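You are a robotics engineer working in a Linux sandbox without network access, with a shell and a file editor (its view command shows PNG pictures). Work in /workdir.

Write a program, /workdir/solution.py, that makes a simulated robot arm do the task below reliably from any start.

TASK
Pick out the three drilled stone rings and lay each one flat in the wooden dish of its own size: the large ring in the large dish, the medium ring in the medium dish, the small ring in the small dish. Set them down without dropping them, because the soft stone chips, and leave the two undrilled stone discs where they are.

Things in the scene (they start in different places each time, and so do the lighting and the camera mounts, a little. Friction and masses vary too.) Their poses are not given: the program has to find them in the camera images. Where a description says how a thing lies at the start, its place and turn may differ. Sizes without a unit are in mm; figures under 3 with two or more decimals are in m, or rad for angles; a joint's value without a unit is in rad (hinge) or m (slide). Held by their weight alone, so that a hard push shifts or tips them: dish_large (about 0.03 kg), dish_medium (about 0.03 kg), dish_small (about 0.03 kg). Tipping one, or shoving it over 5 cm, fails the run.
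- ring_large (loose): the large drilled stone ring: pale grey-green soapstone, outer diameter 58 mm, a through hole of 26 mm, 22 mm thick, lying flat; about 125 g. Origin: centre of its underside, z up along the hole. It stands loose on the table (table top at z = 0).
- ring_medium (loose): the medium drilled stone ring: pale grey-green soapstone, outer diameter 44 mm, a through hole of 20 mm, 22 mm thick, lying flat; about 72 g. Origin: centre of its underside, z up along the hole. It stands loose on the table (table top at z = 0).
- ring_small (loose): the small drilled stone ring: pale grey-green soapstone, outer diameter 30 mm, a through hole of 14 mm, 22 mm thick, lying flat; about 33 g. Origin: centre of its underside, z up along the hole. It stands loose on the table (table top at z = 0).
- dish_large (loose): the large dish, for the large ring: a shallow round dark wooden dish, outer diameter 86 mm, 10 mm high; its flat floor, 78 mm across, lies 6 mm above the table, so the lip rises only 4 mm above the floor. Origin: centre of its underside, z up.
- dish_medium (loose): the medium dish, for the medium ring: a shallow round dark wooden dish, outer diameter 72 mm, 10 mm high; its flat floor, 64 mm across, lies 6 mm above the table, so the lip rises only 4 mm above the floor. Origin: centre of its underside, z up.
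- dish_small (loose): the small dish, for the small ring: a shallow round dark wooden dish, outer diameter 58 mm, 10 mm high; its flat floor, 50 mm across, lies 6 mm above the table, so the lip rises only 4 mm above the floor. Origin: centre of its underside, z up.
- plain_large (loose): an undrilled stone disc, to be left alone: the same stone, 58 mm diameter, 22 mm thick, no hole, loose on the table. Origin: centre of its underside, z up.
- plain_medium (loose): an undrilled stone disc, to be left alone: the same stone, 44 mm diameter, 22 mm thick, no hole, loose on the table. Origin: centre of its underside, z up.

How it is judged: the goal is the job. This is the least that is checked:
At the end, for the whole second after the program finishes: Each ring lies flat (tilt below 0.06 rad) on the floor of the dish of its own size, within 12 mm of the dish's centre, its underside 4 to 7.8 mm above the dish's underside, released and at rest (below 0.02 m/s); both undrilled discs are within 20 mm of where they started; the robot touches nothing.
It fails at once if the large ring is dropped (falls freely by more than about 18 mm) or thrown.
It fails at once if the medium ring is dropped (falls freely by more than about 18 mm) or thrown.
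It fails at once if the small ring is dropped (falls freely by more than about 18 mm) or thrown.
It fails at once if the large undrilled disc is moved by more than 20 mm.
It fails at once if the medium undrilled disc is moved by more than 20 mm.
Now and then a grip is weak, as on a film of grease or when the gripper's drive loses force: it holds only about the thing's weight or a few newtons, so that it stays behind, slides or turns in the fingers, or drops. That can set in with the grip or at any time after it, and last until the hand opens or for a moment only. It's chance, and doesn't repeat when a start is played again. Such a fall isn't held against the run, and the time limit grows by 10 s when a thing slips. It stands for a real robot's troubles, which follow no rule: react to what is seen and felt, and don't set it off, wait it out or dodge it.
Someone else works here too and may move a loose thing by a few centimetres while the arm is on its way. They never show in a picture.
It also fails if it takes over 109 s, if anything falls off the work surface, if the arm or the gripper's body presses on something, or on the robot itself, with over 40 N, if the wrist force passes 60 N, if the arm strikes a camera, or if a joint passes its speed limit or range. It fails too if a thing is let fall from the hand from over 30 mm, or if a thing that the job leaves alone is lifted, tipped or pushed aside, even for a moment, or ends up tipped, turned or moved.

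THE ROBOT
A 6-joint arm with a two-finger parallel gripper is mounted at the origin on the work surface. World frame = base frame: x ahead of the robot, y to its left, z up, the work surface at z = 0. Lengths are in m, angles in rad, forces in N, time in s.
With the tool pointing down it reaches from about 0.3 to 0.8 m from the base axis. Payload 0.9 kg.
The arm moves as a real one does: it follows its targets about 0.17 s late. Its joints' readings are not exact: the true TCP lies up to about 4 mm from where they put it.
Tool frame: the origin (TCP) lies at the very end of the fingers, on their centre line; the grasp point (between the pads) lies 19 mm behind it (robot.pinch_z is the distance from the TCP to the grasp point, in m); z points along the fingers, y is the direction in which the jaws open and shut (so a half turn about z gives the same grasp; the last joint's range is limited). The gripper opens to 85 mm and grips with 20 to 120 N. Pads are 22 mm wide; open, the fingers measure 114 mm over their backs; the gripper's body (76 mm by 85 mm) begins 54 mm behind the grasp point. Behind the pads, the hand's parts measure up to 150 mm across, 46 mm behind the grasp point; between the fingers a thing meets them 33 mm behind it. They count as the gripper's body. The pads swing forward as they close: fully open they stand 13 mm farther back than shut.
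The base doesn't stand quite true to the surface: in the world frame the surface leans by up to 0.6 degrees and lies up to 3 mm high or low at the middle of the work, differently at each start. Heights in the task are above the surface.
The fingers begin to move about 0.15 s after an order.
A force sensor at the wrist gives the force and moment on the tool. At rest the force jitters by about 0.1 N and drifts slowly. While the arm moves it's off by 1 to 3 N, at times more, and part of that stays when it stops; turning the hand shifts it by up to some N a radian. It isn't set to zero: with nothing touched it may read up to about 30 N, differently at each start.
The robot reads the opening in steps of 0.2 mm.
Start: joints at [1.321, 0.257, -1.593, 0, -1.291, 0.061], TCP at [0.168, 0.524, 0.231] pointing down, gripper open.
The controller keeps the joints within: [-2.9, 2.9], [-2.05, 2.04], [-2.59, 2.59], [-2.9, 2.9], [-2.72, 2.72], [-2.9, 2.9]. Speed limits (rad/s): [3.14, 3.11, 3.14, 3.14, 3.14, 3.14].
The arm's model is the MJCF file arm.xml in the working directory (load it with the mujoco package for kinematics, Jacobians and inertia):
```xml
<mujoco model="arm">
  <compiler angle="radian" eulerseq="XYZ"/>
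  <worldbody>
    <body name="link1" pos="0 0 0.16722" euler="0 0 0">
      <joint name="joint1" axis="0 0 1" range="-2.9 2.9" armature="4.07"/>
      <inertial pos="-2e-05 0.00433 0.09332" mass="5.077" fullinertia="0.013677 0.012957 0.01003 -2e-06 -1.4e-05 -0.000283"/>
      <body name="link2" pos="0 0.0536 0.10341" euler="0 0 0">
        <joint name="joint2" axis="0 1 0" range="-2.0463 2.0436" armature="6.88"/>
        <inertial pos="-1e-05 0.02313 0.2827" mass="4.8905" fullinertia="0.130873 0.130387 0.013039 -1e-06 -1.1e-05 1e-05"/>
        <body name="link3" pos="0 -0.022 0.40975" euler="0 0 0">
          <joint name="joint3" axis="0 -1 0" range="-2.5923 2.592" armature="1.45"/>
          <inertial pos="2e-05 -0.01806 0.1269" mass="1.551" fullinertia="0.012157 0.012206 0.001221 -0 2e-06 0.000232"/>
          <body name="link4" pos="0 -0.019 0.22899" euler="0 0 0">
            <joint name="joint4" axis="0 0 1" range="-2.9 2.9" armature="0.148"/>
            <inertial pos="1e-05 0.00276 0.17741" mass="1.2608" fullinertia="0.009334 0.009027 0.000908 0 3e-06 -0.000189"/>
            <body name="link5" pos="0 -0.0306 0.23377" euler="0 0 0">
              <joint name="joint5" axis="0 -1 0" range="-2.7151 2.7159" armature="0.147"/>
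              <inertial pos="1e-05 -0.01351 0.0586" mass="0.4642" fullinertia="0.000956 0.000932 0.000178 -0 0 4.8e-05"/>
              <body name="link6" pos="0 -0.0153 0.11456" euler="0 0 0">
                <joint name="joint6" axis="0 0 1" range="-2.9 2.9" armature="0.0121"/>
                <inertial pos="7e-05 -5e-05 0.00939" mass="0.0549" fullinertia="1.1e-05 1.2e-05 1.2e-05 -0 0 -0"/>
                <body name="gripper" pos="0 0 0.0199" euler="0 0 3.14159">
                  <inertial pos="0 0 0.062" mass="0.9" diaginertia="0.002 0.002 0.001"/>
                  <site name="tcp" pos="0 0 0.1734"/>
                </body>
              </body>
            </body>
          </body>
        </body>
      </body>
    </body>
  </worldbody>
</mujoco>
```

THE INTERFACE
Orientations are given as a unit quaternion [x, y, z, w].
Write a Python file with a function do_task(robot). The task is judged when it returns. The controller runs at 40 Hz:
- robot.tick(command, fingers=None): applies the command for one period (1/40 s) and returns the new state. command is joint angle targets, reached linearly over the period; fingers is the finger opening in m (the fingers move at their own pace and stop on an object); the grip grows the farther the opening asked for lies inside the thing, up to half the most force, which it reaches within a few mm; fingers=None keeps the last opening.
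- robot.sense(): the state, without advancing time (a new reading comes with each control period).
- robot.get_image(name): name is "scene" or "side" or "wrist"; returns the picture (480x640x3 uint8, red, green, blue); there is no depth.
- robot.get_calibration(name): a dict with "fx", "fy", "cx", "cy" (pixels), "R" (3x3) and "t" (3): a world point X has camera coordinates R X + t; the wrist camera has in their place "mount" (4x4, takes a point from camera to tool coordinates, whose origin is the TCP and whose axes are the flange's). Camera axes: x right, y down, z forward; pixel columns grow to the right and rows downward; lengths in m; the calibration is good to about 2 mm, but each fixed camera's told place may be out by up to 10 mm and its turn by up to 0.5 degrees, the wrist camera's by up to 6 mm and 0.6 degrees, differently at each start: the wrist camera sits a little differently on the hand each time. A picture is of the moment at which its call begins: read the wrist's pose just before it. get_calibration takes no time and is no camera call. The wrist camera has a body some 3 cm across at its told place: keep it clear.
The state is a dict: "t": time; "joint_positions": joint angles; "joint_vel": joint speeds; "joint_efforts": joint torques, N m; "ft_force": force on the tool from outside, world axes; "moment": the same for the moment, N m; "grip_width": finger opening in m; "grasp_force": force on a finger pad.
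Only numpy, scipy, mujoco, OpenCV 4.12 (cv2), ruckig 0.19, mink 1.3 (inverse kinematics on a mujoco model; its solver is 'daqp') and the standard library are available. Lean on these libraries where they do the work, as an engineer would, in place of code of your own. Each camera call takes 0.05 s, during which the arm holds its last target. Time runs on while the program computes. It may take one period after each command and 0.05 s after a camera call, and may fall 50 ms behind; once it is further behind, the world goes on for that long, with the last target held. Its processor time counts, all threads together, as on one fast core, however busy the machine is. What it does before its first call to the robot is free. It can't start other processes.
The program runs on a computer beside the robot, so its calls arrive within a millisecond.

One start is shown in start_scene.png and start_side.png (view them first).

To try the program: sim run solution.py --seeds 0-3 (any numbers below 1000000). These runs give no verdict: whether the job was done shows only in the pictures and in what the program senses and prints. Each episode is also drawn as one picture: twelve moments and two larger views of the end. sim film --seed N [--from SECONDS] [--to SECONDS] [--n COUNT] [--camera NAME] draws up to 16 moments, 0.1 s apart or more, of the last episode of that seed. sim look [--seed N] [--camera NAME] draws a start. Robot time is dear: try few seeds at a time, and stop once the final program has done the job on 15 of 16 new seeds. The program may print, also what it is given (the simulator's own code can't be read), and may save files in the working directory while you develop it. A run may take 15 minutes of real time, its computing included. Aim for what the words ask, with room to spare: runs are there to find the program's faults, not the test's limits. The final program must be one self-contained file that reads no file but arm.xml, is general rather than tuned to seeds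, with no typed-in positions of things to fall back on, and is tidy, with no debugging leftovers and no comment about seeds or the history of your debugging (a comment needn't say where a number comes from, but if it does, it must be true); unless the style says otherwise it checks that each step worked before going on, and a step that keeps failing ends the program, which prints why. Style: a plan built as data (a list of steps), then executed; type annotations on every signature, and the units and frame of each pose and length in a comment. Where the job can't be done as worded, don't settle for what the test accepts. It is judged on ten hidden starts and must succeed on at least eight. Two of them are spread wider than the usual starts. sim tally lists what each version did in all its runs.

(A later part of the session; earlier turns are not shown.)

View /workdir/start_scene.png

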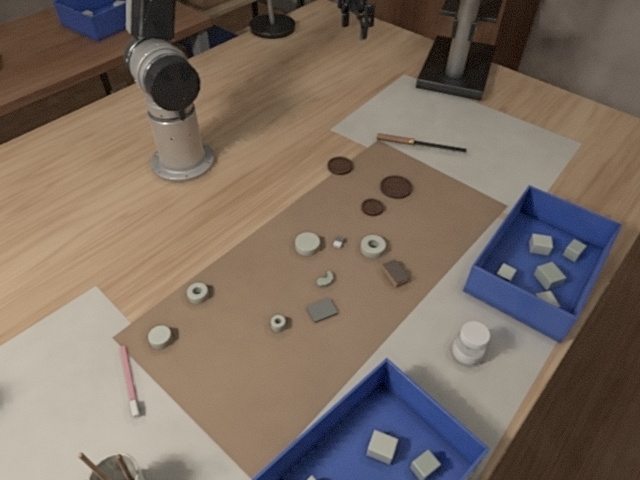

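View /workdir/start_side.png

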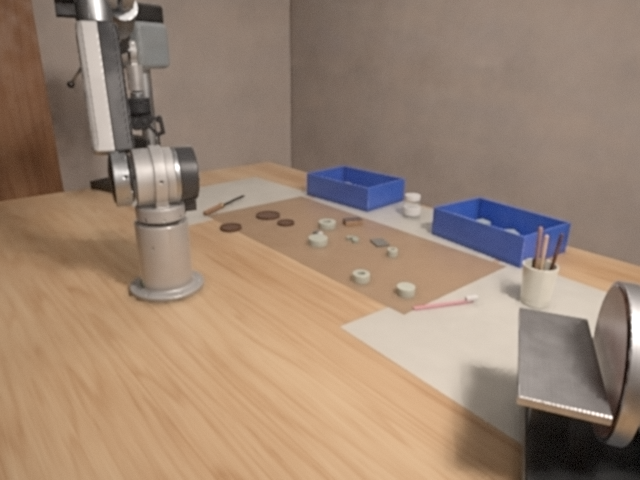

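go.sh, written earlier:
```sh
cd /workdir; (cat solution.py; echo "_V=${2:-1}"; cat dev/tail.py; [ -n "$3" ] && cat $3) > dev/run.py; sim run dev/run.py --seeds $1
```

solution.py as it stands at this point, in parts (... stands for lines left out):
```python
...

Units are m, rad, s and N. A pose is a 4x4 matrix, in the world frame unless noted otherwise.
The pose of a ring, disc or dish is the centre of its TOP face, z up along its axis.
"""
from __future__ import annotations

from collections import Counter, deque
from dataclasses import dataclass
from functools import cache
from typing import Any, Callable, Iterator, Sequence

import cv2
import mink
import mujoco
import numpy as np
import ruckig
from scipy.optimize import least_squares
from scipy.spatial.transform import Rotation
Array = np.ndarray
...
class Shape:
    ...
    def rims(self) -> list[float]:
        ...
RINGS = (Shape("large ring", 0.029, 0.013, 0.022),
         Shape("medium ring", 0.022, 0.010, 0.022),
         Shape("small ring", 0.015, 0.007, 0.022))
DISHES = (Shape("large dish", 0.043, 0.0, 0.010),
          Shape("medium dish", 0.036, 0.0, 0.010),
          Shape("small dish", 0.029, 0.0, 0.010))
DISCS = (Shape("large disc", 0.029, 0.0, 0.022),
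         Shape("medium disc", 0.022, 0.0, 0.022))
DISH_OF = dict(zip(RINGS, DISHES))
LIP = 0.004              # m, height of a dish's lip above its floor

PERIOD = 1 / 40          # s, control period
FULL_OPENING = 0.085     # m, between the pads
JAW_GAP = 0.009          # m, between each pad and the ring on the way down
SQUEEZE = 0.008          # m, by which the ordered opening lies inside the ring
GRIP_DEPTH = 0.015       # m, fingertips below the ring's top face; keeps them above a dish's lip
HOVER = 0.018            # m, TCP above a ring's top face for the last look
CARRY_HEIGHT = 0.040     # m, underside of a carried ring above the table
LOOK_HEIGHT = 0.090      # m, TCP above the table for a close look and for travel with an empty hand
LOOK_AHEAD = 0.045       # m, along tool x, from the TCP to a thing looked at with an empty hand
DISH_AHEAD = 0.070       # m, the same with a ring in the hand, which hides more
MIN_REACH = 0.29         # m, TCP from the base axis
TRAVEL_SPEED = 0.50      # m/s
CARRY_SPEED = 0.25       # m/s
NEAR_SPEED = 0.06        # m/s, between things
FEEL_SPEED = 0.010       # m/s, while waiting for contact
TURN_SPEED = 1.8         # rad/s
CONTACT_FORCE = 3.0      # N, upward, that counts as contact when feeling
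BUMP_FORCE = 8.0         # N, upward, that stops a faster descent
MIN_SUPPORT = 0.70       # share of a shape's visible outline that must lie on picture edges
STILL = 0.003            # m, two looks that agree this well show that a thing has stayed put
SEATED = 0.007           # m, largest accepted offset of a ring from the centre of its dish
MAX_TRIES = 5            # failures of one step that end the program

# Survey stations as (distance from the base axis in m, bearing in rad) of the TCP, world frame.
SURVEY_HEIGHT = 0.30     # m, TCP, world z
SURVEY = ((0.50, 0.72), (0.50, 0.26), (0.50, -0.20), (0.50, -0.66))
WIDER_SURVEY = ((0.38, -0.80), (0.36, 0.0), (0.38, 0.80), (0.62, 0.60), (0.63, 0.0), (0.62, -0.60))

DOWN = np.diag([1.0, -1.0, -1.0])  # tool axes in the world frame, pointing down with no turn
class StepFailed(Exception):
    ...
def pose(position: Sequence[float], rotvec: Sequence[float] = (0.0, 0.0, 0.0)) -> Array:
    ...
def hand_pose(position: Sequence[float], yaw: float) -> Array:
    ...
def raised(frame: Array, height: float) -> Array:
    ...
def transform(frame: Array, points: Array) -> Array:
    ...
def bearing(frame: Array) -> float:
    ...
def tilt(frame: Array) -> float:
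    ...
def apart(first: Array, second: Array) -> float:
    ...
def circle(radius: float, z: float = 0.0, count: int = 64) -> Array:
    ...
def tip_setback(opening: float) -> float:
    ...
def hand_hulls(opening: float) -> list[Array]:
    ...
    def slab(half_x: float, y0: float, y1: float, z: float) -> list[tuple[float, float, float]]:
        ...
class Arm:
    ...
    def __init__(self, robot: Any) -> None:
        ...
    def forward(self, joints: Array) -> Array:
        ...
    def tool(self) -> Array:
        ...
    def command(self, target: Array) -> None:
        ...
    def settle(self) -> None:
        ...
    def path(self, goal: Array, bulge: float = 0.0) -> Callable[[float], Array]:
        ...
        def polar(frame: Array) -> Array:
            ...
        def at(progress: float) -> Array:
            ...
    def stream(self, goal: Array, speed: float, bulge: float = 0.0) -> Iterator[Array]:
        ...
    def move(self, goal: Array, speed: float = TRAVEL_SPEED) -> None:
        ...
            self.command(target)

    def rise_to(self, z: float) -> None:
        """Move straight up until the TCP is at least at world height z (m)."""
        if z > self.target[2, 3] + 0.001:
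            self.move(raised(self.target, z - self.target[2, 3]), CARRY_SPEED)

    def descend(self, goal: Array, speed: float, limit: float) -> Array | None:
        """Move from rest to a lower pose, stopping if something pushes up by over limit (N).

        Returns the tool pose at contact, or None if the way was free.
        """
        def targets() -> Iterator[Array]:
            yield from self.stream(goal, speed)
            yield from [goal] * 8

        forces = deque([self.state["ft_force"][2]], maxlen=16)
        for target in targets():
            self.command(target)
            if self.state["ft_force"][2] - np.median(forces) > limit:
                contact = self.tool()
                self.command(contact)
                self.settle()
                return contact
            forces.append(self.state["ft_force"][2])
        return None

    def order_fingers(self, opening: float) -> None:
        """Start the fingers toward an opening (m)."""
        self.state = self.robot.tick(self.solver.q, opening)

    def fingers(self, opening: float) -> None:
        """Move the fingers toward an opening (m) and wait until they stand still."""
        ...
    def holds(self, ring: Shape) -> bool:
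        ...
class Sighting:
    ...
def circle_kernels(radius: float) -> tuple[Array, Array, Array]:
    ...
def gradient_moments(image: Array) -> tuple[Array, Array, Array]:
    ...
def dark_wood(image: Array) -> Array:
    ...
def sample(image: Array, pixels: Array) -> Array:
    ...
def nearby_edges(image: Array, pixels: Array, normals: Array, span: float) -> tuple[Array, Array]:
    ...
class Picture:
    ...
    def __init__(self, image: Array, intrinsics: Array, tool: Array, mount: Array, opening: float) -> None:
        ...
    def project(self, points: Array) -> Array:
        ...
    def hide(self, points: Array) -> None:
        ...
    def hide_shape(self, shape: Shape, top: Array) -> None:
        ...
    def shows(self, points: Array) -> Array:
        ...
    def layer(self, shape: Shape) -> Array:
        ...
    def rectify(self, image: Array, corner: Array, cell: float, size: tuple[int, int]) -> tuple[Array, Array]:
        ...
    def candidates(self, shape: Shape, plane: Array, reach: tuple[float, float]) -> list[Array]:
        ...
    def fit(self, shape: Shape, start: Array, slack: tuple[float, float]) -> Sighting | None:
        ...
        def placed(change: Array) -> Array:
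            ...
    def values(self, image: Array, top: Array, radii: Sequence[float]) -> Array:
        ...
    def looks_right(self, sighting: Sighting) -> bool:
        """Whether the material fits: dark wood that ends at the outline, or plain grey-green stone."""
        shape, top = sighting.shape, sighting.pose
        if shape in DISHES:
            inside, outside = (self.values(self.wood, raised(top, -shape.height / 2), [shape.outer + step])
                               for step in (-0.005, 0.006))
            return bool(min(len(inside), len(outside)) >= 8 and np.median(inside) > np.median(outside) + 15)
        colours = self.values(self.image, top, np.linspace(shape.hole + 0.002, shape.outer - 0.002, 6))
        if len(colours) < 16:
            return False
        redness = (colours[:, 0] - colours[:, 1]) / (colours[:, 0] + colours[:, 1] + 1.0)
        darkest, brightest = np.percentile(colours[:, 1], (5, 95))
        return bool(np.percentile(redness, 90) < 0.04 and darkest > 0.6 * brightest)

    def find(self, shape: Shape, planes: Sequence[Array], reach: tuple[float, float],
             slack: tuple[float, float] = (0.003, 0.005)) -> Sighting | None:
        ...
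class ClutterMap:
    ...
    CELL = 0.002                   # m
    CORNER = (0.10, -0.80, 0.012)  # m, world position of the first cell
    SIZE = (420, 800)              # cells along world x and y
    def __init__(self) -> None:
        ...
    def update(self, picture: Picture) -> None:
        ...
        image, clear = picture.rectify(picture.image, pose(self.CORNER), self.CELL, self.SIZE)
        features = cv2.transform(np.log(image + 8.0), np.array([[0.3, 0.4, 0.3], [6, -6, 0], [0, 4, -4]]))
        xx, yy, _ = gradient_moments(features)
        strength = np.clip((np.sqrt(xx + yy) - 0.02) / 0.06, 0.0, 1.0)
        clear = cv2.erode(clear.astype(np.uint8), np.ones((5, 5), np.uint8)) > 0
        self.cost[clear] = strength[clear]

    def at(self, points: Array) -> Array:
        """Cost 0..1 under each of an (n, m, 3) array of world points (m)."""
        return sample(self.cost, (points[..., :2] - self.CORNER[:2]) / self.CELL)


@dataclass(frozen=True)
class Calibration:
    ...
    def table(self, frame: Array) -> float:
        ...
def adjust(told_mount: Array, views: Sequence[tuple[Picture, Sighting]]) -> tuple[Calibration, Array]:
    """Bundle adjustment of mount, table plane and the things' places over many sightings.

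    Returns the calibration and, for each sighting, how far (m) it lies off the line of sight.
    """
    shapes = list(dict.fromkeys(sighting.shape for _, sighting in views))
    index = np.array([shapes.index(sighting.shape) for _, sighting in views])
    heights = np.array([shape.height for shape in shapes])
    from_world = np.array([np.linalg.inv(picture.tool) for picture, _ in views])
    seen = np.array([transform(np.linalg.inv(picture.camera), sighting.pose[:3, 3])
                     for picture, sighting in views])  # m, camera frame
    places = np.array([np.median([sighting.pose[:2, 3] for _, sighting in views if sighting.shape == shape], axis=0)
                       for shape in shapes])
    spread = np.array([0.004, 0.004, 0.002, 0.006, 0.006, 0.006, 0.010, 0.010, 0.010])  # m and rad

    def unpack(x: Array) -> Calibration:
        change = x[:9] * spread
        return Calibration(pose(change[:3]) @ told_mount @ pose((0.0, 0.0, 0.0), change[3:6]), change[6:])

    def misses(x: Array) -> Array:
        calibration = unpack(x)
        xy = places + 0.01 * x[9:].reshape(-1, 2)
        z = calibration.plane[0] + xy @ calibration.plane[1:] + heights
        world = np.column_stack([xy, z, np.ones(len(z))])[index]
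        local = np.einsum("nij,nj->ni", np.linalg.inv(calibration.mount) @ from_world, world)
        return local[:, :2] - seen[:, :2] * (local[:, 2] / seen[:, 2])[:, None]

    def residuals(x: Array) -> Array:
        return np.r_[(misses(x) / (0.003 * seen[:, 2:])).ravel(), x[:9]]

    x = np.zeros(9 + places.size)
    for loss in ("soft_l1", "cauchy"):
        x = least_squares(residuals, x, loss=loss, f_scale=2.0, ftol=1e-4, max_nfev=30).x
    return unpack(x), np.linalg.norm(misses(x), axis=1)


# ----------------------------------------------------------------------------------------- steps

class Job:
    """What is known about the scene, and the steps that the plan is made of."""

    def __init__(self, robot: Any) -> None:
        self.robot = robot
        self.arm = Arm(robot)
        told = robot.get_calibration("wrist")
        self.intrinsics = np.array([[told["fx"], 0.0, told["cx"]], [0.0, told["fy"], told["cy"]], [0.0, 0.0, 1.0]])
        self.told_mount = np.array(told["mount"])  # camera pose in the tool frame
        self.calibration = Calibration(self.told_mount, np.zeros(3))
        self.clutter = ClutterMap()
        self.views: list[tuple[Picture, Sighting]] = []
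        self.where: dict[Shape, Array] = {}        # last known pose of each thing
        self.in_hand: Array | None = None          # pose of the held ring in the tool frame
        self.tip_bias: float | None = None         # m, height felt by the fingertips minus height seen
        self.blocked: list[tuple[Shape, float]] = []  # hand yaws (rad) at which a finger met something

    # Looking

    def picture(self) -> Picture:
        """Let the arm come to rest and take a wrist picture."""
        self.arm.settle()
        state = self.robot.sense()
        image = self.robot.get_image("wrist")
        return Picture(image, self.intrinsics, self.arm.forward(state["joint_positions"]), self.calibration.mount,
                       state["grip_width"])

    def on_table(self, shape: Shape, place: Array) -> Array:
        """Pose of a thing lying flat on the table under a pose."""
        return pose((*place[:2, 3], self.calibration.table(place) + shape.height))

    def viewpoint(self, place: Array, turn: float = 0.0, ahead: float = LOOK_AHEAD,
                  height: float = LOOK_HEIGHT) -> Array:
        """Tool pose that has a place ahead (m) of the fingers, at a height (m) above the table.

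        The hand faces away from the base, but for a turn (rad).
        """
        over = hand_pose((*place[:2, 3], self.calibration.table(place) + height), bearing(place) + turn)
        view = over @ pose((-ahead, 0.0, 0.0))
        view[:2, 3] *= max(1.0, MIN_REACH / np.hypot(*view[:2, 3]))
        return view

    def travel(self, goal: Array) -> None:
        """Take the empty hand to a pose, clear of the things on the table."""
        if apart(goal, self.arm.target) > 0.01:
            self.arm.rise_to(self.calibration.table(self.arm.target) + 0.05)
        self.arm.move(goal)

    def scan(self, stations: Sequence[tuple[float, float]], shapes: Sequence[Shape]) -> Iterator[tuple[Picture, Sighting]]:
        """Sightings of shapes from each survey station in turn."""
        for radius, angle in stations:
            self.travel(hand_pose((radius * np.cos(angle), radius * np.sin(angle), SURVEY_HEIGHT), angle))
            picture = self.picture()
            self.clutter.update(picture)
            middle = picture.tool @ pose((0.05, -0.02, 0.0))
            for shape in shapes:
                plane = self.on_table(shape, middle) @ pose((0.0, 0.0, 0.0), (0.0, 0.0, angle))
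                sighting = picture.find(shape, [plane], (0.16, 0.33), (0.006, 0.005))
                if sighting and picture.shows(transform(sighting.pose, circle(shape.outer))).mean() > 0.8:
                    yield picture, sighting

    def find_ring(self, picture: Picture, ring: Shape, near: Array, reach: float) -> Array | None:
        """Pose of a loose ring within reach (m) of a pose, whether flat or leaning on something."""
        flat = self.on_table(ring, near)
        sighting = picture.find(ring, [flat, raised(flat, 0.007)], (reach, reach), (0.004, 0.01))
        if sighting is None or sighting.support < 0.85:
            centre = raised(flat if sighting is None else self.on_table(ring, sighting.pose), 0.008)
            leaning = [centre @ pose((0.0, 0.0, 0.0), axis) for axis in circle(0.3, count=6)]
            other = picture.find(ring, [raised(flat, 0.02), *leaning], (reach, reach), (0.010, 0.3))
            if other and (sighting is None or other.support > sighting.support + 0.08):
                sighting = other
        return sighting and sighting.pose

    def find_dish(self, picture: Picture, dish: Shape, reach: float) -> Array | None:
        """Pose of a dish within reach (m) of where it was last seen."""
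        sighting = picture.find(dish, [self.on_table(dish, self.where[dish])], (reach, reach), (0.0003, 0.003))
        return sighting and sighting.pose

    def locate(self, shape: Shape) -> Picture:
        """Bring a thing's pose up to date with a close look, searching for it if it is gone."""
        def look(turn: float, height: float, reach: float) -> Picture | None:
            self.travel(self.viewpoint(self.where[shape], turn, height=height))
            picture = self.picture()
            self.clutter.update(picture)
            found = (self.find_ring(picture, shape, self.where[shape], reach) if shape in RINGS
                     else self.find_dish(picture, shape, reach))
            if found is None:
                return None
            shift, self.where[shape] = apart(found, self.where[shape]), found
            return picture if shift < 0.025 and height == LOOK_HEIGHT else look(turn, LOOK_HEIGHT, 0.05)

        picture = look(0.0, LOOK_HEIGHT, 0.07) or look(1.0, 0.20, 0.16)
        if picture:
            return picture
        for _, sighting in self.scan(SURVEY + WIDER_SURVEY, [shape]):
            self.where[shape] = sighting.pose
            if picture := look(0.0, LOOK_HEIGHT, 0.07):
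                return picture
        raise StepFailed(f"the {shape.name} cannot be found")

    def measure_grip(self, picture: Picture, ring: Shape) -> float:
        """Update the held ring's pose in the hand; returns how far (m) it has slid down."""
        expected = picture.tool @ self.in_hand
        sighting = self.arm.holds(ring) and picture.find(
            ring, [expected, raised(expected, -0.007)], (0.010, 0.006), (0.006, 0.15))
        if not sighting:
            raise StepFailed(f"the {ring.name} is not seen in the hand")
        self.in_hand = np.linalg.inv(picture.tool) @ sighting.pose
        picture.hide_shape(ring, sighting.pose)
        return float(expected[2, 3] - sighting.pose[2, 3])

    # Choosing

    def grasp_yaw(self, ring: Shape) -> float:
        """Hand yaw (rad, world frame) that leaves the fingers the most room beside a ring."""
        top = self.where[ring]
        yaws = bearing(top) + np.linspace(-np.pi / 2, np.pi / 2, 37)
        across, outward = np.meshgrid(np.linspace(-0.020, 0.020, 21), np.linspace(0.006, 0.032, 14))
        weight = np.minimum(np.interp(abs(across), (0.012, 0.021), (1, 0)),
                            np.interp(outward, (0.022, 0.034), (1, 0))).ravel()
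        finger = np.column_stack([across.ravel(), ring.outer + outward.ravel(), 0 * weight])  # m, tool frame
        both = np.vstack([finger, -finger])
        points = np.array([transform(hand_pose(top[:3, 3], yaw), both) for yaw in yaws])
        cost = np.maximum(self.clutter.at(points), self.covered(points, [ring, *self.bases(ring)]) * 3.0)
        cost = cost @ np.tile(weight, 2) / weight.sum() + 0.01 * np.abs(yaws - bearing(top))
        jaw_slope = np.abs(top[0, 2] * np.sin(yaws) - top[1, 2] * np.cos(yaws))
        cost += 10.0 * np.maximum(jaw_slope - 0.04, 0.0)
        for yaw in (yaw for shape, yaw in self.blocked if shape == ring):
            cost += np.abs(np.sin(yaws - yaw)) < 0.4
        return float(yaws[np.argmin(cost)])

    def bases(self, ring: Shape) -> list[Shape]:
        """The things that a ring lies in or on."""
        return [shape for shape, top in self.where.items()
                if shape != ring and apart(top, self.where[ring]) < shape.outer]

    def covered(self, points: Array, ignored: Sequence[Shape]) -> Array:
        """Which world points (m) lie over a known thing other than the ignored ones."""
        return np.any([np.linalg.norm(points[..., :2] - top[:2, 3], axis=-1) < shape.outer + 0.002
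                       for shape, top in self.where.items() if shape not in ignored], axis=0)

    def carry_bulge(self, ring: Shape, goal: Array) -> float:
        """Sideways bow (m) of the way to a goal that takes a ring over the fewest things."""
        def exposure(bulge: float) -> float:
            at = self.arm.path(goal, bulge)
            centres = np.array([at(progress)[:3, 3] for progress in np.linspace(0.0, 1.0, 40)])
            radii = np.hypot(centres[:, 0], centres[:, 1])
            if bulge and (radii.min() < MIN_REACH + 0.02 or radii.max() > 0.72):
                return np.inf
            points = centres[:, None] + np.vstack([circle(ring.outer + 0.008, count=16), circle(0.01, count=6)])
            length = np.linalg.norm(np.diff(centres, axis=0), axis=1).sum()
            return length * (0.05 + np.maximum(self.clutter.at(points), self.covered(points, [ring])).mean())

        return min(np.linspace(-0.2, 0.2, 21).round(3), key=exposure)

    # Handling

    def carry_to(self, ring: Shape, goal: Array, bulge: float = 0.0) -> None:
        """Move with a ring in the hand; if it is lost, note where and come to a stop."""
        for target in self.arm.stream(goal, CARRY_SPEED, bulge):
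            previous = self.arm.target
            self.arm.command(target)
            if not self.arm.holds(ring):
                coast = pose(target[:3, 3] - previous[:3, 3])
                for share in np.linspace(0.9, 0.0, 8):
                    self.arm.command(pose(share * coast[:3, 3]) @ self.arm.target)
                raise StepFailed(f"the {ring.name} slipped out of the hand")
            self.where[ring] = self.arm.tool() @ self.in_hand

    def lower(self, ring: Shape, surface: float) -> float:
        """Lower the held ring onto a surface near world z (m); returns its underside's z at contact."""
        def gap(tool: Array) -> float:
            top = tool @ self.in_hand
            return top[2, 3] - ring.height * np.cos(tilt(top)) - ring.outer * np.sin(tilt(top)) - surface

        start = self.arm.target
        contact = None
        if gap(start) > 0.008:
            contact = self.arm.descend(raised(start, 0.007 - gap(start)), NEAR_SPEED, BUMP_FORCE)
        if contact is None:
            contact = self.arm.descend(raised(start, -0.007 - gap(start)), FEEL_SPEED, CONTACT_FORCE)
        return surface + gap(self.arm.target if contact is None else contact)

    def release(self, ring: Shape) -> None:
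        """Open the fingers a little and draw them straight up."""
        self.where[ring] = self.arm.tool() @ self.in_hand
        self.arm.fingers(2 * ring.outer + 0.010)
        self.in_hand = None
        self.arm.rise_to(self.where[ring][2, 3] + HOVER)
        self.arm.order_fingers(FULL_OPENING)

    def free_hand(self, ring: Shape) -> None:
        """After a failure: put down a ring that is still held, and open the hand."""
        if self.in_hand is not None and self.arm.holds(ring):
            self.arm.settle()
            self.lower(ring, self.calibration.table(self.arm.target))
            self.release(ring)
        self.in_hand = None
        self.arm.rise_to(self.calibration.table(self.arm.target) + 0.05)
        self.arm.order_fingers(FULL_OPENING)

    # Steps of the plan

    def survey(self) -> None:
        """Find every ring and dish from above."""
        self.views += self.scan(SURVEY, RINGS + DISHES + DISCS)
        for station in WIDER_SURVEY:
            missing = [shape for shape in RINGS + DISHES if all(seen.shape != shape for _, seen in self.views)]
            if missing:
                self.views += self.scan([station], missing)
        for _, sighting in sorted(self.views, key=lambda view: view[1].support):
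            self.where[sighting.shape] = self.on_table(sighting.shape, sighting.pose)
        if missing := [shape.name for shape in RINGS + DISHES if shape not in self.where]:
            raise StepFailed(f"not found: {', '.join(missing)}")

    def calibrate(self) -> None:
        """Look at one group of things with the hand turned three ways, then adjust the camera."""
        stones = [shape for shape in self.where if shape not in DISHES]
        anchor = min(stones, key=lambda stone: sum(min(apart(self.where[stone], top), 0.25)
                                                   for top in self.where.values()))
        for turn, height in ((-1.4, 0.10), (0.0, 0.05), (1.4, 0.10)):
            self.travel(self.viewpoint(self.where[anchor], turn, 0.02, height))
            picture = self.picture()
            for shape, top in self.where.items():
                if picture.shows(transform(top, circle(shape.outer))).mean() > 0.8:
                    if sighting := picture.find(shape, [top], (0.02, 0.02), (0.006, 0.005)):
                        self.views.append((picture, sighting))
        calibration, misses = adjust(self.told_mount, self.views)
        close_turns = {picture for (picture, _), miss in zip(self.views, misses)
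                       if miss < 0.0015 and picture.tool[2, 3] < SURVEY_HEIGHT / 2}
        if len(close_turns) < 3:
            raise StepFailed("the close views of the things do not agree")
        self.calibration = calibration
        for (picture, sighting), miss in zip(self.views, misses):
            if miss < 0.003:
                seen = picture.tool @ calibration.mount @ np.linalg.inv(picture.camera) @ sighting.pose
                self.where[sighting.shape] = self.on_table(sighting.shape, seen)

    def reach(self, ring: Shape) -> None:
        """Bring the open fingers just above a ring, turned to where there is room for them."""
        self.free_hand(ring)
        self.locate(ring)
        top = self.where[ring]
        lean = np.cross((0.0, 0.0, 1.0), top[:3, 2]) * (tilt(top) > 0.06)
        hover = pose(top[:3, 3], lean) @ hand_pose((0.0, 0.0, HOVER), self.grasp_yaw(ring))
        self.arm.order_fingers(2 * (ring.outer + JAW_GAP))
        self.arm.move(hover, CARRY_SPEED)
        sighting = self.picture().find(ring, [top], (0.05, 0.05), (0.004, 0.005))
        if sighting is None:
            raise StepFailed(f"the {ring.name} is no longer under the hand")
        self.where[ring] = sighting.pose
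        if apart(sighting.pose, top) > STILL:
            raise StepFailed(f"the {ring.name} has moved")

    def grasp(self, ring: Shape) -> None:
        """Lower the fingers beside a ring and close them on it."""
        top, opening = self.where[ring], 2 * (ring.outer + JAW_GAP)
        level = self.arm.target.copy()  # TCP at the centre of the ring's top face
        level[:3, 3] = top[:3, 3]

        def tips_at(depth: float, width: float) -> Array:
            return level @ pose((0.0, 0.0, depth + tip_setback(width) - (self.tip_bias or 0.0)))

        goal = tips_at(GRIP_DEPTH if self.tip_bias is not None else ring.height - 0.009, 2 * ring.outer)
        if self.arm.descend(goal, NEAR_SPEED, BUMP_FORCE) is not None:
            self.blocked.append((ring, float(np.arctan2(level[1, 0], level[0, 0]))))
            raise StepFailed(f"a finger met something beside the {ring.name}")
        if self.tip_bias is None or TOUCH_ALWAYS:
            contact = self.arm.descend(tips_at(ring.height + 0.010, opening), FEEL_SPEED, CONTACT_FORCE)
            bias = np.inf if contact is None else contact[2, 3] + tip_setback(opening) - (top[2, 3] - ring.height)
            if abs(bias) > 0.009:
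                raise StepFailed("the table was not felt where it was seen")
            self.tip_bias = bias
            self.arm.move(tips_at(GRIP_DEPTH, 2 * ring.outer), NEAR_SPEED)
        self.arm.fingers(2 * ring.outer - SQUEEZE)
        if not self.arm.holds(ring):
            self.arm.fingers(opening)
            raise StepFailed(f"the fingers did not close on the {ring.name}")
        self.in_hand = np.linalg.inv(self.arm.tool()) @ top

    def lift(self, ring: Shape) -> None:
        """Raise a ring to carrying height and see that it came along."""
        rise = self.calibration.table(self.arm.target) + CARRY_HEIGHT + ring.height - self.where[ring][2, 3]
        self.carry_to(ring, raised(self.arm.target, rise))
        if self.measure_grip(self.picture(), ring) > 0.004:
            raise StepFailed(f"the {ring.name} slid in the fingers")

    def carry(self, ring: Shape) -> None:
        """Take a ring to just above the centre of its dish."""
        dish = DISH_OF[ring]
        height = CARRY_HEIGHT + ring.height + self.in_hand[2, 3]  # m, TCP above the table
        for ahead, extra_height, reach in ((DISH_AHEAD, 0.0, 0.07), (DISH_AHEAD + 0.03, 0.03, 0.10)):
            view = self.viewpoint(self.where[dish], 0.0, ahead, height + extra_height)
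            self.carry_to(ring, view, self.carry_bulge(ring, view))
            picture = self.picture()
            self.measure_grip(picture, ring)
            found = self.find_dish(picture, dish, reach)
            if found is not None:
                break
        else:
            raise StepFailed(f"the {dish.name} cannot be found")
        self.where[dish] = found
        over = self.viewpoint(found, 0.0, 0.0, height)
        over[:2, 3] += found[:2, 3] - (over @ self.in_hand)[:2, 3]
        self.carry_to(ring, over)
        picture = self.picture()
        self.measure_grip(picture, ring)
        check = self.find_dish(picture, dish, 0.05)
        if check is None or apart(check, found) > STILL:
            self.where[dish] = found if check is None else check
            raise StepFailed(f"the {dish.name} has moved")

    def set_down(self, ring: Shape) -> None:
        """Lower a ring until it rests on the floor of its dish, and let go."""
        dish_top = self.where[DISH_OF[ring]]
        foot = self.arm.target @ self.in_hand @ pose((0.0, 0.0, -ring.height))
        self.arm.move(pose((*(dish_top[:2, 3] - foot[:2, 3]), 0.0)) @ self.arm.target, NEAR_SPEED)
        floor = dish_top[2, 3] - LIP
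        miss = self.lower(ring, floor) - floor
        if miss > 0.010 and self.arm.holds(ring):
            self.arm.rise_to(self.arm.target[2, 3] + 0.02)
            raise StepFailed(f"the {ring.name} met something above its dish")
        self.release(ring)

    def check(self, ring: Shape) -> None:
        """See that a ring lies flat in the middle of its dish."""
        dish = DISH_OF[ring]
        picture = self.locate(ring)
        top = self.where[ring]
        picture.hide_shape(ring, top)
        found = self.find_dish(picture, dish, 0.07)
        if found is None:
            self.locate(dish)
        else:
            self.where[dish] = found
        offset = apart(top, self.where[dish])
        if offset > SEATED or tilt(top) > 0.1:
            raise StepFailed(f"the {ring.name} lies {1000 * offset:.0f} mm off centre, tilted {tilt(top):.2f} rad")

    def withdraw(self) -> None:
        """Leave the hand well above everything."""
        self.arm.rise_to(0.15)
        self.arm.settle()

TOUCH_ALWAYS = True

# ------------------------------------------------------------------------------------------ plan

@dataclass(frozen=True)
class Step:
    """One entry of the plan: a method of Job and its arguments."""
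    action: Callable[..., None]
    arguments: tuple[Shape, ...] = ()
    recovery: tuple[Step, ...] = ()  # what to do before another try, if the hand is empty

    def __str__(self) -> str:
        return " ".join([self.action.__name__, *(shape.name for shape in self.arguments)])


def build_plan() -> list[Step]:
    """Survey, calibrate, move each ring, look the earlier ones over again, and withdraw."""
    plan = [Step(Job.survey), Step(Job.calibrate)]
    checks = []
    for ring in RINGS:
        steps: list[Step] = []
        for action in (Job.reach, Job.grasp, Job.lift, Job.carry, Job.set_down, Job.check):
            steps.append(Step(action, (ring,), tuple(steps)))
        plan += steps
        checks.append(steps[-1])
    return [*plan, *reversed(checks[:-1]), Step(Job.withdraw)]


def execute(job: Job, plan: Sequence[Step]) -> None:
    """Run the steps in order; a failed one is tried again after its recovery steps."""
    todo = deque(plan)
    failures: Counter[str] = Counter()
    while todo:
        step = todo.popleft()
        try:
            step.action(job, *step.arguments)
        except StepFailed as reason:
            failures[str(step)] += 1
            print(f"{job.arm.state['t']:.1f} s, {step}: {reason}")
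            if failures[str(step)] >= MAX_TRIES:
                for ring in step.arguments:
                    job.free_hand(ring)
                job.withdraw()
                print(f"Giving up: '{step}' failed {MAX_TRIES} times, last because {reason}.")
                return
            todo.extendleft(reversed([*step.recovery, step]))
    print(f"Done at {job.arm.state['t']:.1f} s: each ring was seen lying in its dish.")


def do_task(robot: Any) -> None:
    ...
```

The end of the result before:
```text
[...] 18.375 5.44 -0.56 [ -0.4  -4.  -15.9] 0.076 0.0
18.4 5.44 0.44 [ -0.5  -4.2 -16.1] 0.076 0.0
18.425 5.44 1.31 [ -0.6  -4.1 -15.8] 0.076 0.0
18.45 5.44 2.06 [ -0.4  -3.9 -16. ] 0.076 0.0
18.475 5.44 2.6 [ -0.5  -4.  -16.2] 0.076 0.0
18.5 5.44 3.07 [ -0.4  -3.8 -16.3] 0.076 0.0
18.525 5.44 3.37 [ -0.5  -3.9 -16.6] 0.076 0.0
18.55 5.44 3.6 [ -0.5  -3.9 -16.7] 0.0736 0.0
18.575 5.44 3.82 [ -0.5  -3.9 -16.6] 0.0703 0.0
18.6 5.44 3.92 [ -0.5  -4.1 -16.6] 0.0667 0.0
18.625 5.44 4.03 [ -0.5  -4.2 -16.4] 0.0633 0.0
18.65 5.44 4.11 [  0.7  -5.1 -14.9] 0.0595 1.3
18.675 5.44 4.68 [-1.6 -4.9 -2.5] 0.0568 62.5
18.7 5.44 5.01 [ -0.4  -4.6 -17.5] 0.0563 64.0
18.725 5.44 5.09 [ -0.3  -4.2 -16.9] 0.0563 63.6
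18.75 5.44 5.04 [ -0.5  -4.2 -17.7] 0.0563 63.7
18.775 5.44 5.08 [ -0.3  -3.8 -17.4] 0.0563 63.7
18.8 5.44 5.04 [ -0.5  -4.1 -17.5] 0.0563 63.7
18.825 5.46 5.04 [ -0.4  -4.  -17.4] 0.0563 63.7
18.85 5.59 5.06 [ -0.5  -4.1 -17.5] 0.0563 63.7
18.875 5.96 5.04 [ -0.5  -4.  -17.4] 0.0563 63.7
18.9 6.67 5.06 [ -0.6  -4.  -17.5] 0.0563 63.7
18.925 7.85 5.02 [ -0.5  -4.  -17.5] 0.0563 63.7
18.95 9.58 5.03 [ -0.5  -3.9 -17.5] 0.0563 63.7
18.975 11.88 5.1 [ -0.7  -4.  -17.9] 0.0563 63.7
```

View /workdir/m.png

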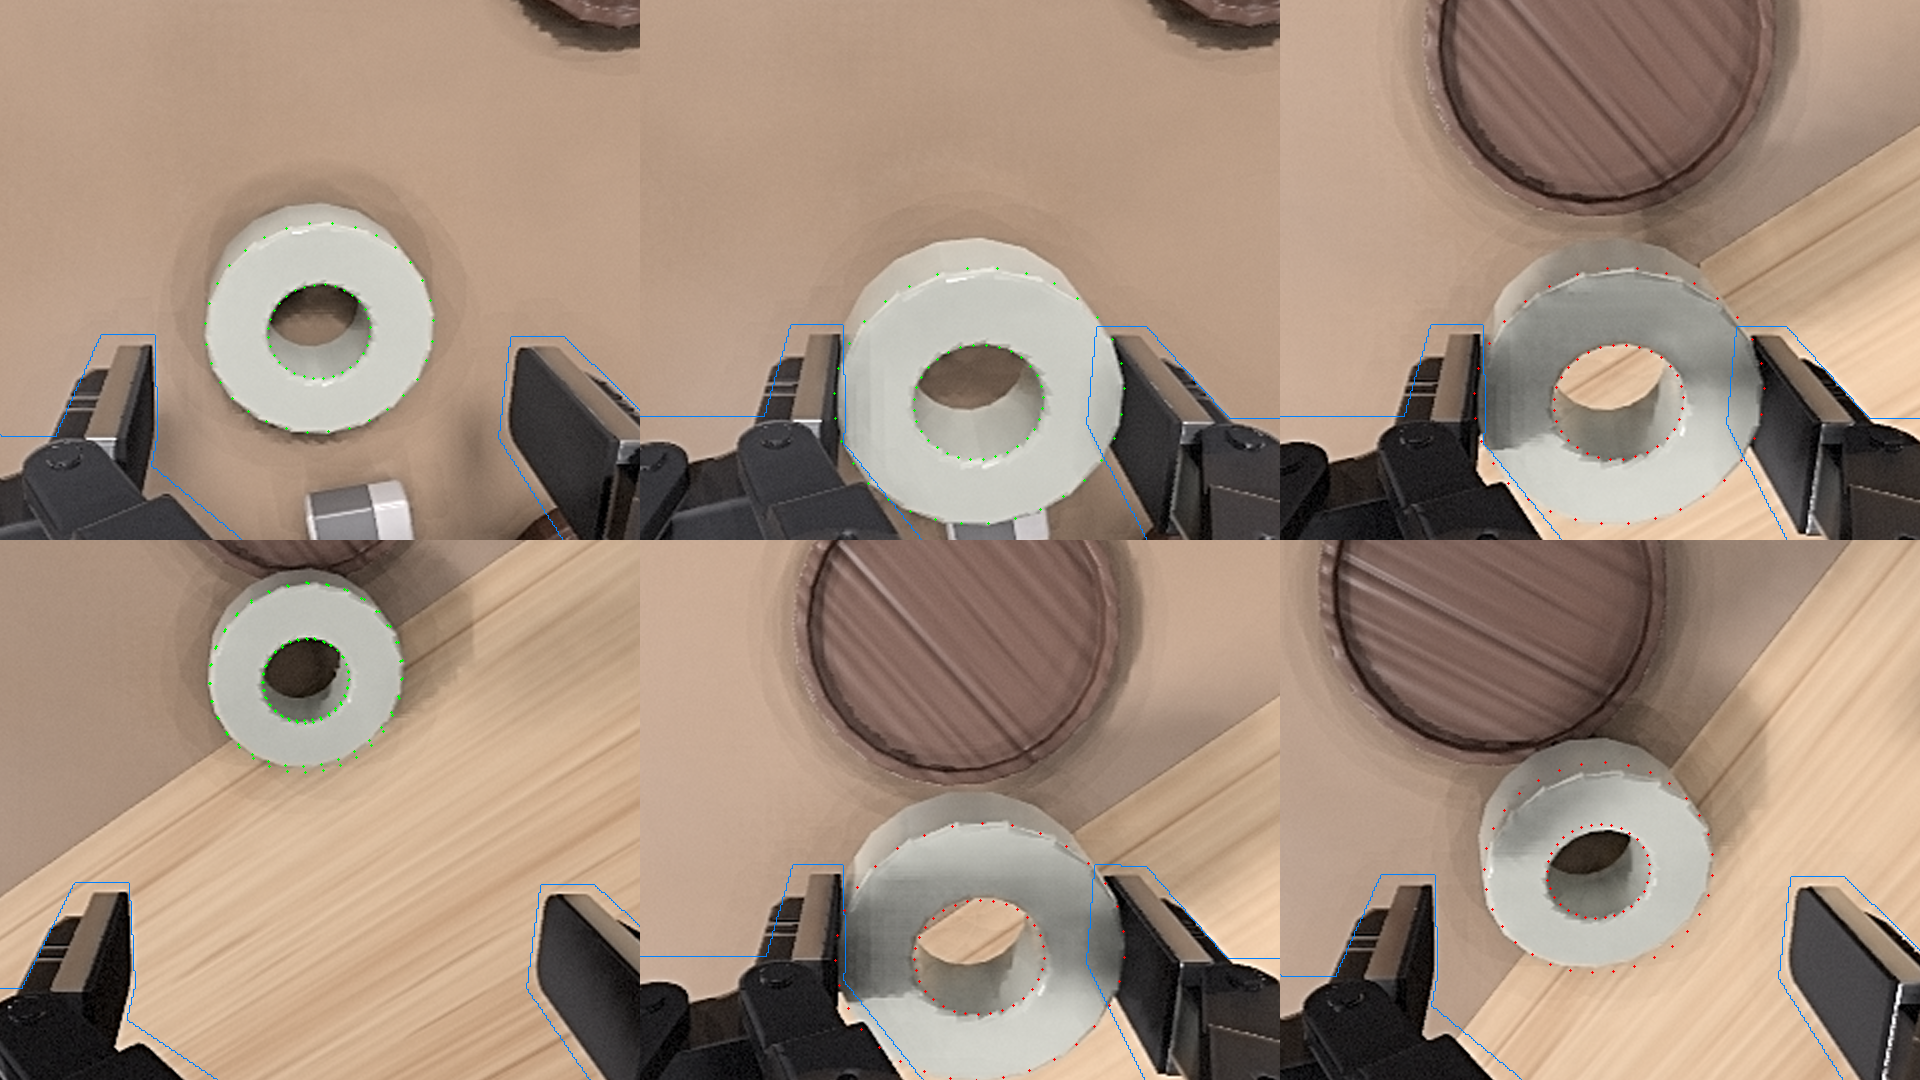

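```bash
cd /workdir; cat > dev/ed.py <<'E'
s=open('solution.py').read()
def rep(a,b):
    global s
    assert s.count(a)==1,(s.count(a),a); s=s.replace(a,b)
def span(a,b,new):
    global s
    i=s.index(a); j=s.index(b,i); s=s[:i]+new+s[j:]
def save(): open('solution.py','w').write(s)
E
python - <<'E'
exec(open('dev/ed.py').read())
rep("HOVER = 0.018 ","HOVER = 0.015 ")
rep("DISH_AHEAD = 0.070       # m, the same with a ring in the hand, which hides more\n","")
rep("NEAR_SPEED = 0.06        # m/s, between things","NEAR_SPEED = 0.025       # m/s, on the way down between things, where a bump is possible")
rep("FEEL_SPEED = 0.010 ","FEEL_SPEED = 0.008 ")
rep("BUMP_FORCE = 8.0 ","BUMP_FORCE = 5.0 ")
rep("# m, along tool x, from the TCP to a thing looked at with an empty hand","# m, along tool x, from the TCP to a thing looked at")
rep('''        darkest, brightest = np.percentile(colours[:, 1], (5, 95))
        return bool(np.percentile(redness, 90) < 0.04 and darkest > 0.6 * brightest)''','''        darkest, brightest = np.percentile(colours[:, 1], (5, 95))
        return bool(np.percentile(redness, 75) < 0.04 and (shape.hole or darkest > 0.75 * brightest))''')
span("    def descend(self","    def order_fingers",'''    def descend(self, goal: Array, speed: float, limit: float, held: Shape | None = None) -> Array | None:
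        """Move to a lower pose, stopping if something pushes up by over limit (N).

        Returns the tool pose at contact, or None if the way was free. Fails if a held ring is lost.
        """
        forces = deque([self.state["ft_force"][2]], maxlen=16)
        for target in chain(self.stream(goal, speed), [goal] * 7):
            self.command(target)
            if held and not self.holds(held):
                self.command(self.tool())
                raise StepFailed(f"the {held.name} slipped out of the hand")
            if self.state["ft_force"][2] - np.median(forces) > limit:
                contact = self.tool()
                for relief in (0.15 * speed, 0.15 * speed, 0.0003):  # m, brakes the lagging arm
                    self.command(raised(contact, relief))
                return contact
            forces.append(self.state["ft_force"][2])
        return None

''')
rep("from functools import cache\n","from functools import cache\nfrom itertools import chain\n")
rep('''    def at(self, points: Array) -> Array:
''','''    def erase(self, centre: Array, radius: float) -> None:
        """Mark the table as free within a radius (m) of a pose."""
        column, row = (centre[:2, 3] - self.CORNER[:2]) / self.CELL
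        cv2.circle(self.cost, (round(column), round(row)), round(radius / self.CELL), 0.0, cv2.FILLED)

    def at(self, points: Array) -> Array:
''')
rep('''    # Handling
''','''    def free_spot(self, ring: Shape) -> Array:
        """Pose of a ring lying on the nearest stretch of bare table."""
        steps = np.linspace(-0.12, 0.12, 17)
        shifts = np.array([(x, y, 0.0) for x in steps for y in steps])  # m, world frame
        centres = self.where[ring][:3, 3] + shifts
        points = centres[:, None] + np.vstack([circle(r, count=24) for r in np.linspace(0.005, ring.outer + 0.016, 8)])
        cost = np.maximum(self.clutter.at(points), 3.0 * self.covered(points, [ring])).mean(axis=1)
        radii = np.hypot(centres[:, 0], centres[:, 1])
        cost += 0.5 * np.linalg.norm(shifts, axis=1) + ((radii < MIN_REACH + 0.05) | (radii > MAX_REACH))
        return self.on_table(ring, pose(centres[np.argmin(cost)]))

    # Handling
''')
rep("radii.max() > 0.72","radii.max() > MAX_REACH")
rep("MIN_REACH = 0.29         # m, TCP from the base axis\n","MIN_REACH = 0.29         # m, TCP from the base axis\nMAX_REACH = 0.72         # m, the same, for detours and places to put a ring aside\n")
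span("        start = self.arm.target\n        contact = None","    # Steps of the plan",'''        start = self.arm.target
        contact = None
        if gap(start) > 0.005:
            contact = self.arm.descend(raised(start, 0.004 - gap(start)), NEAR_SPEED, BUMP_FORCE, ring)
        if contact is None:
            contact = self.arm.descend(raised(start, -0.005 - gap(start)), FEEL_SPEED, CONTACT_FORCE, ring)
        return surface + gap(self.arm.target if contact is None else contact)

    def release(self, ring: Shape) -> None:
        """Open the fingers a little and draw them straight up."""
        self.where[ring] = self.arm.tool() @ self.in_hand
        self.arm.fingers(2 * ring.outer + 0.008)
        self.in_hand = None
        self.arm.rise_to(self.where[ring][2, 3] + HOVER)

    def put_aside(self, ring: Shape) -> None:
        """Set the held ring down on the bare table, to be picked up afresh."""
        spot = self.free_spot(ring)
        yaw = np.arctan2(self.arm.target[1, 0], self.arm.target[0, 0])
        self.carry_to(ring, hand_pose((*spot[:2, 3], self.arm.target[2, 3]), yaw))
        self.arm.settle()
        self.lower(ring, self.calibration.table(spot))
        self.release(ring)

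    def confirm_grip(self, ring: Shape) -> Picture:
        """Look at the held ring and update its pose in the hand; a poorly held one is put aside.

        Returns the picture, with the ring masked.
        """
        picture = self.picture()
        if not self.arm.holds(ring):
            raise StepFailed(f"the {ring.name} slipped out of the hand")
        expected = picture.tool @ self.in_hand
        sighting = picture.find(ring, [expected, raised(expected, -0.007)], (0.010, 0.006), (0.006, 0.15))
        if sighting:
            self.in_hand = np.linalg.inv(picture.tool) @ sighting.pose
        if sighting is None or self.in_hand[2, 3] > MAX_SLIDE - GRIP_DEPTH or tilt(self.in_hand) > MAX_TURN:
            self.put_aside(ring)
            raise StepFailed(f"the {ring.name} slid or turned in the fingers")
        picture.hide_shape(ring, sighting.pose)
        return picture

    def holding(self) -> bool:
        """Whether a ring is still in the hand."""
        return self.in_hand is not None and any(self.arm.holds(ring) for ring in RINGS)

''')
rep("MAX_TRIES = 5 ","MAX_SLIDE = 0.008        # m, a held ring may slide down in the fingers before it is gripped afresh\nMAX_TURN = 0.25          # rad, the same for turning\nMAX_TRIES = 5 ")
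rep('''        if sighting is None or self.in_hand[2, 3] > MAX_SLIDE - GRIP_DEPTH or tilt(self.in_hand) > MAX_TURN:''',
'''        depth = -self.in_hand[2, 3] - tip_setback(2 * ring.outer) + self.tip_bias  # m, tips below the top face
        if sighting is None or depth < GRIP_DEPTH - MAX_SLIDE or tilt(self.in_hand) > MAX_TURN:''')
rep("MAX_SLIDE = 0.008 ","MAX_SLIDE = 0.006 ")
span("    def measure_grip","    # Choosing","")
rep('''        """Take the empty hand to a pose, clear of the things on the table."""
        if apart(goal, self.arm.target) > 0.01:
            self.arm.rise_to(self.calibration.table(self.arm.target) + 0.05)
''','''        """Take the empty hand to a pose, open and clear of the things on the table."""
        self.arm.rise_to(self.calibration.table(self.arm.target) + 0.04)
        self.arm.order_fingers(FULL_OPENING)
''')
rep("        self.free_hand(ring)\n        self.locate(ring)","        self.locate(ring)")
rep('''        if self.tip_bias is None or TOUCH_ALWAYS:''','''        if self.tip_bias is None or TOUCH_ALWAYS and tilt(top) < 0.05:''')
rep("self.arm.move(tips_at(GRIP_DEPTH, 2 * ring.outer), NEAR_SPEED)","self.arm.move(tips_at(GRIP_DEPTH, 2 * ring.outer), CARRY_SPEED)")
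rep('''        self.in_hand = np.linalg.inv(self.arm.tool()) @ top
''','''        self.in_hand = np.linalg.inv(self.arm.tool()) @ top
        self.clutter.erase(top, ring.outer + 0.012)
''')
span("        if self.measure_grip(self.picture(), ring)","    def check(self",'''        self.confirm_grip(ring)

    def carry(self, ring: Shape) -> None:
        """Take a ring to just above the centre of its dish."""
        dish = DISH_OF[ring]
        height = CARRY_HEIGHT + ring.height - self.in_hand[2, 3] * -1.0  # m, TCP above the table
        beside = ring.outer + dish.outer + 0.008                  # m, leaves the whole dish in view
        for turn, ahead, reach in ((0.0, beside, 0.07), (0.8, beside + 0.03, 0.10)):
            view = self.viewpoint(self.where[dish], turn, ahead, height)
            self.carry_to(ring, view, self.carry_bulge(ring, view))
            found = self.find_dish(self.confirm_grip(ring), dish, reach)
            if found is not None:
                break
        else:
            self.put_aside(ring)
            self.locate(dish)
            raise StepFailed(f"the {dish.name} was not where it had been seen")
        steady, self.where[dish] = apart(found, self.where[dish]) < STILL / 2, found
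        over = self.viewpoint(found, turn, 0.0, height)
        over[:2, 3] += found[:2, 3] - (over @ self.in_hand)[:2, 3]
        self.carry_to(ring, over)
        rim = self.find_dish(self.confirm_grip(ring), dish, 0.05)
        if rim is None and not steady:
            raise StepFailed(f"the {dish.name} is not seen under the ring")
        if rim is not None and apart(rim, found) > STILL:
            self.where[dish] = rim
            raise StepFailed(f"the {dish.name} has moved")

    def set_down(self, ring: Shape) -> None:
        """Lower a ring until it rests on the floor of its dish, and let go."""
        dish_top = self.where[DISH_OF[ring]]
        foot = self.arm.target @ self.in_hand @ pose((0.0, 0.0, -ring.height))
        self.arm.move(pose((*(dish_top[:2, 3] - foot[:2, 3]), 0.0)) @ self.arm.target, NEAR_SPEED)
        floor, start = dish_top[2, 3] - LIP, self.arm.target
        if self.lower(ring, floor) > floor + 0.012:
            self.carry_to(ring, start)
            raise StepFailed(f"the {ring.name} met something above its dish")
        self.release(ring)

''')
rep("- self.in_hand[2, 3] * -1.0","+ self.in_hand[2, 3]")
rep('''        """Leave the hand well above everything."""
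''','''        """Leave the hand empty and well above everything."""
        for ring in RINGS:
            if self.in_hand is not None and self.arm.holds(ring):
                with suppress(StepFailed):
                    self.put_aside(ring)
''')
rep("from dataclasses import","from contextlib import suppress\nfrom dataclasses import")
rep('''    def holding(self) -> bool:
        """Whether a ring is still in the hand."""
        return self.in_hand is not None and any(self.arm.holds(ring) for ring in RINGS)
''','''    def still_holds(self, rings: Sequence[Shape]) -> bool:
        """Whether one of the rings is still in the hand; forgets the grip if not."""
        if not any(self.arm.holds(ring) for ring in rings):
            self.in_hand = None
        return self.in_hand is not None
''')
span("    recovery: tuple[Step, ...] = ()","    def __str__",'''    if_empty: tuple[Step, ...] = ()  # steps to repeat before another try, if the hand is empty
    if_held: tuple[Step, ...] = ()   # the same, if the ring is still held

''')
span("        steps: list[Step] = []","    return [*plan",'''        reach = Step(Job.reach, (ring,))
        grasp = Step(Job.grasp, (ring,), (reach,))
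        lift = Step(Job.lift, (ring,), (reach, grasp))
        carry = Step(Job.carry, (ring,), (reach, grasp, lift))
        set_down = Step(Job.set_down, (ring,), (reach, grasp, lift, carry), (carry,))
        check = Step(Job.check, (ring,), (reach, grasp, lift, carry, set_down))
        plan += [reach, grasp, lift, carry, set_down, check]
        checks.append(check)
''')
rep('''            if failures[str(step)] >= MAX_TRIES:
                for ring in step.arguments:
                    job.free_hand(ring)
''','''            recovery = step.if_held if job.still_holds(step.arguments) else step.if_empty
            if failures[str(step)] >= MAX_TRIES:
''')
rep("[*step.recovery, step]","[*recovery, step]")
save()
E
bash dev/go.sh 2
```

```text
seed 2: stopped at 24.54 s: the program stopped with an error, or used up its computing time (24.54 s, 1.22 s of it while the program computed)
  peaks (forces smoothed over 0.04 s; joint_speed as a share of its limit): {'wrist_N': 10.84, 'joint_speed': 0.62}; upsets: ['ring_large was moved 19 mm at 8.5 s']
  printed:
    Traceback (most recent call last):
      File "/workdir/dev/run.py", line 1037, in do_task
        try: execute(Job(_R(robot)),build_plan())
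             ~~~~~~~^^^^^^^^^^^^^^^^^^^^^^^^^^^^^
      File "/workdir/dev/run.py", line 978, in execute
        step.action(job, *step.arguments)
        ~~~~~~~~~~~^^^^^^^^^^^^^^^^^^^^^^
      File "/workdir/dev/run.py", line 1030, in f
        o(self,*a)
        ~^^^^^^^^^
      File "/workdir/dev/run.py", line 910, in set_down
        if self.lower(ring, floor) > floor + 0.012:
           ~~~~~~~~~~^^^^^^^^^^^^^
      File "/workdir/dev/run.py", line 747, in lower
        contact = self.arm.descend(raised(start, 0.004 - gap(start)), NEAR_SPEED, BUMP_FORCE, ring)
    TypeError: _desc() takes 4 positional arguments but 5 were given
    0.0 survey
    6.6 calibrate
         pic 4 small dish (array([577.3, 275.4,  10.9]), 0.001, 0.91)
         pic 4 medium dish None
         pic 4 medium disc (array([626. , 190.1,  21.3]), 0.0, 1.0)
         pic 5 small dish (array([576.6, 269.8,  11.1]), 0.001, 0.88)
         pic 5 medium disc (array([624.9, 184.3,  22.2]), 0.0, 0.97)
         pic 6 small dish (array([582.8, 266. ,  16.8]), 0.001, 0.98)
         pic 6 large ring (array([483.6, 190.8,  21.2]), 0.001, 0.98)
         pic 6 medium disc (array([630.6, 181.9,  21.9]), 0.0, 0.98)
         mount [ 4.783   1.5337 -0.0529] plane [-0.0012  0.0014  0.0085] n 26 miss med/max 0.0003 0.0196
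    12.5 reach large ring
         pic 7 large ring (array([483.4, 195.7,  23.1]), 0.001, 0.97)
         pic 8 large ring (array([483.2, 195.7,  22.5]), 0.001, 0.96)
    15.5 grasp large ring
         descend 0.025 goal 4.7 contact False f -1.0 0.1 -0.8
         descend 0.008 goal -19.3 contact -6.6 f -0.2 10.8 10.8
         bias 0.0026995121883691756 w 0.056337 gf 63.67407174780965
    19.8 lift large ring
         pic 9 large ring (array([484.1, 197.6,  65. ]), 0.02, 0.92)
         in_hand [  2.2   0.2 -19.5] 0.021
    20.6 carry large ring
         pic 10 large ring (array([ 343.8, -237.4,   60.9]), 0.042, 0.83)
         pic 10 large dish (array([ 406.5, -280.6,    8. ]), 0.001, 0.94)
         pic 11 large ring (array([ 405.2, -280.1,   59.2]), 0.016, 0.82)
         pic 11 large dish (array([ 406.3, -280.8,    7.2]), 0.0, 0.91)
         in_hand [  2.2   0.2 -19.4] 0.016
    24.2 set_down large ring
    rec 348416
seed 2 drawn, picture: /workdir/pics/film_3_2.png
1 run
```

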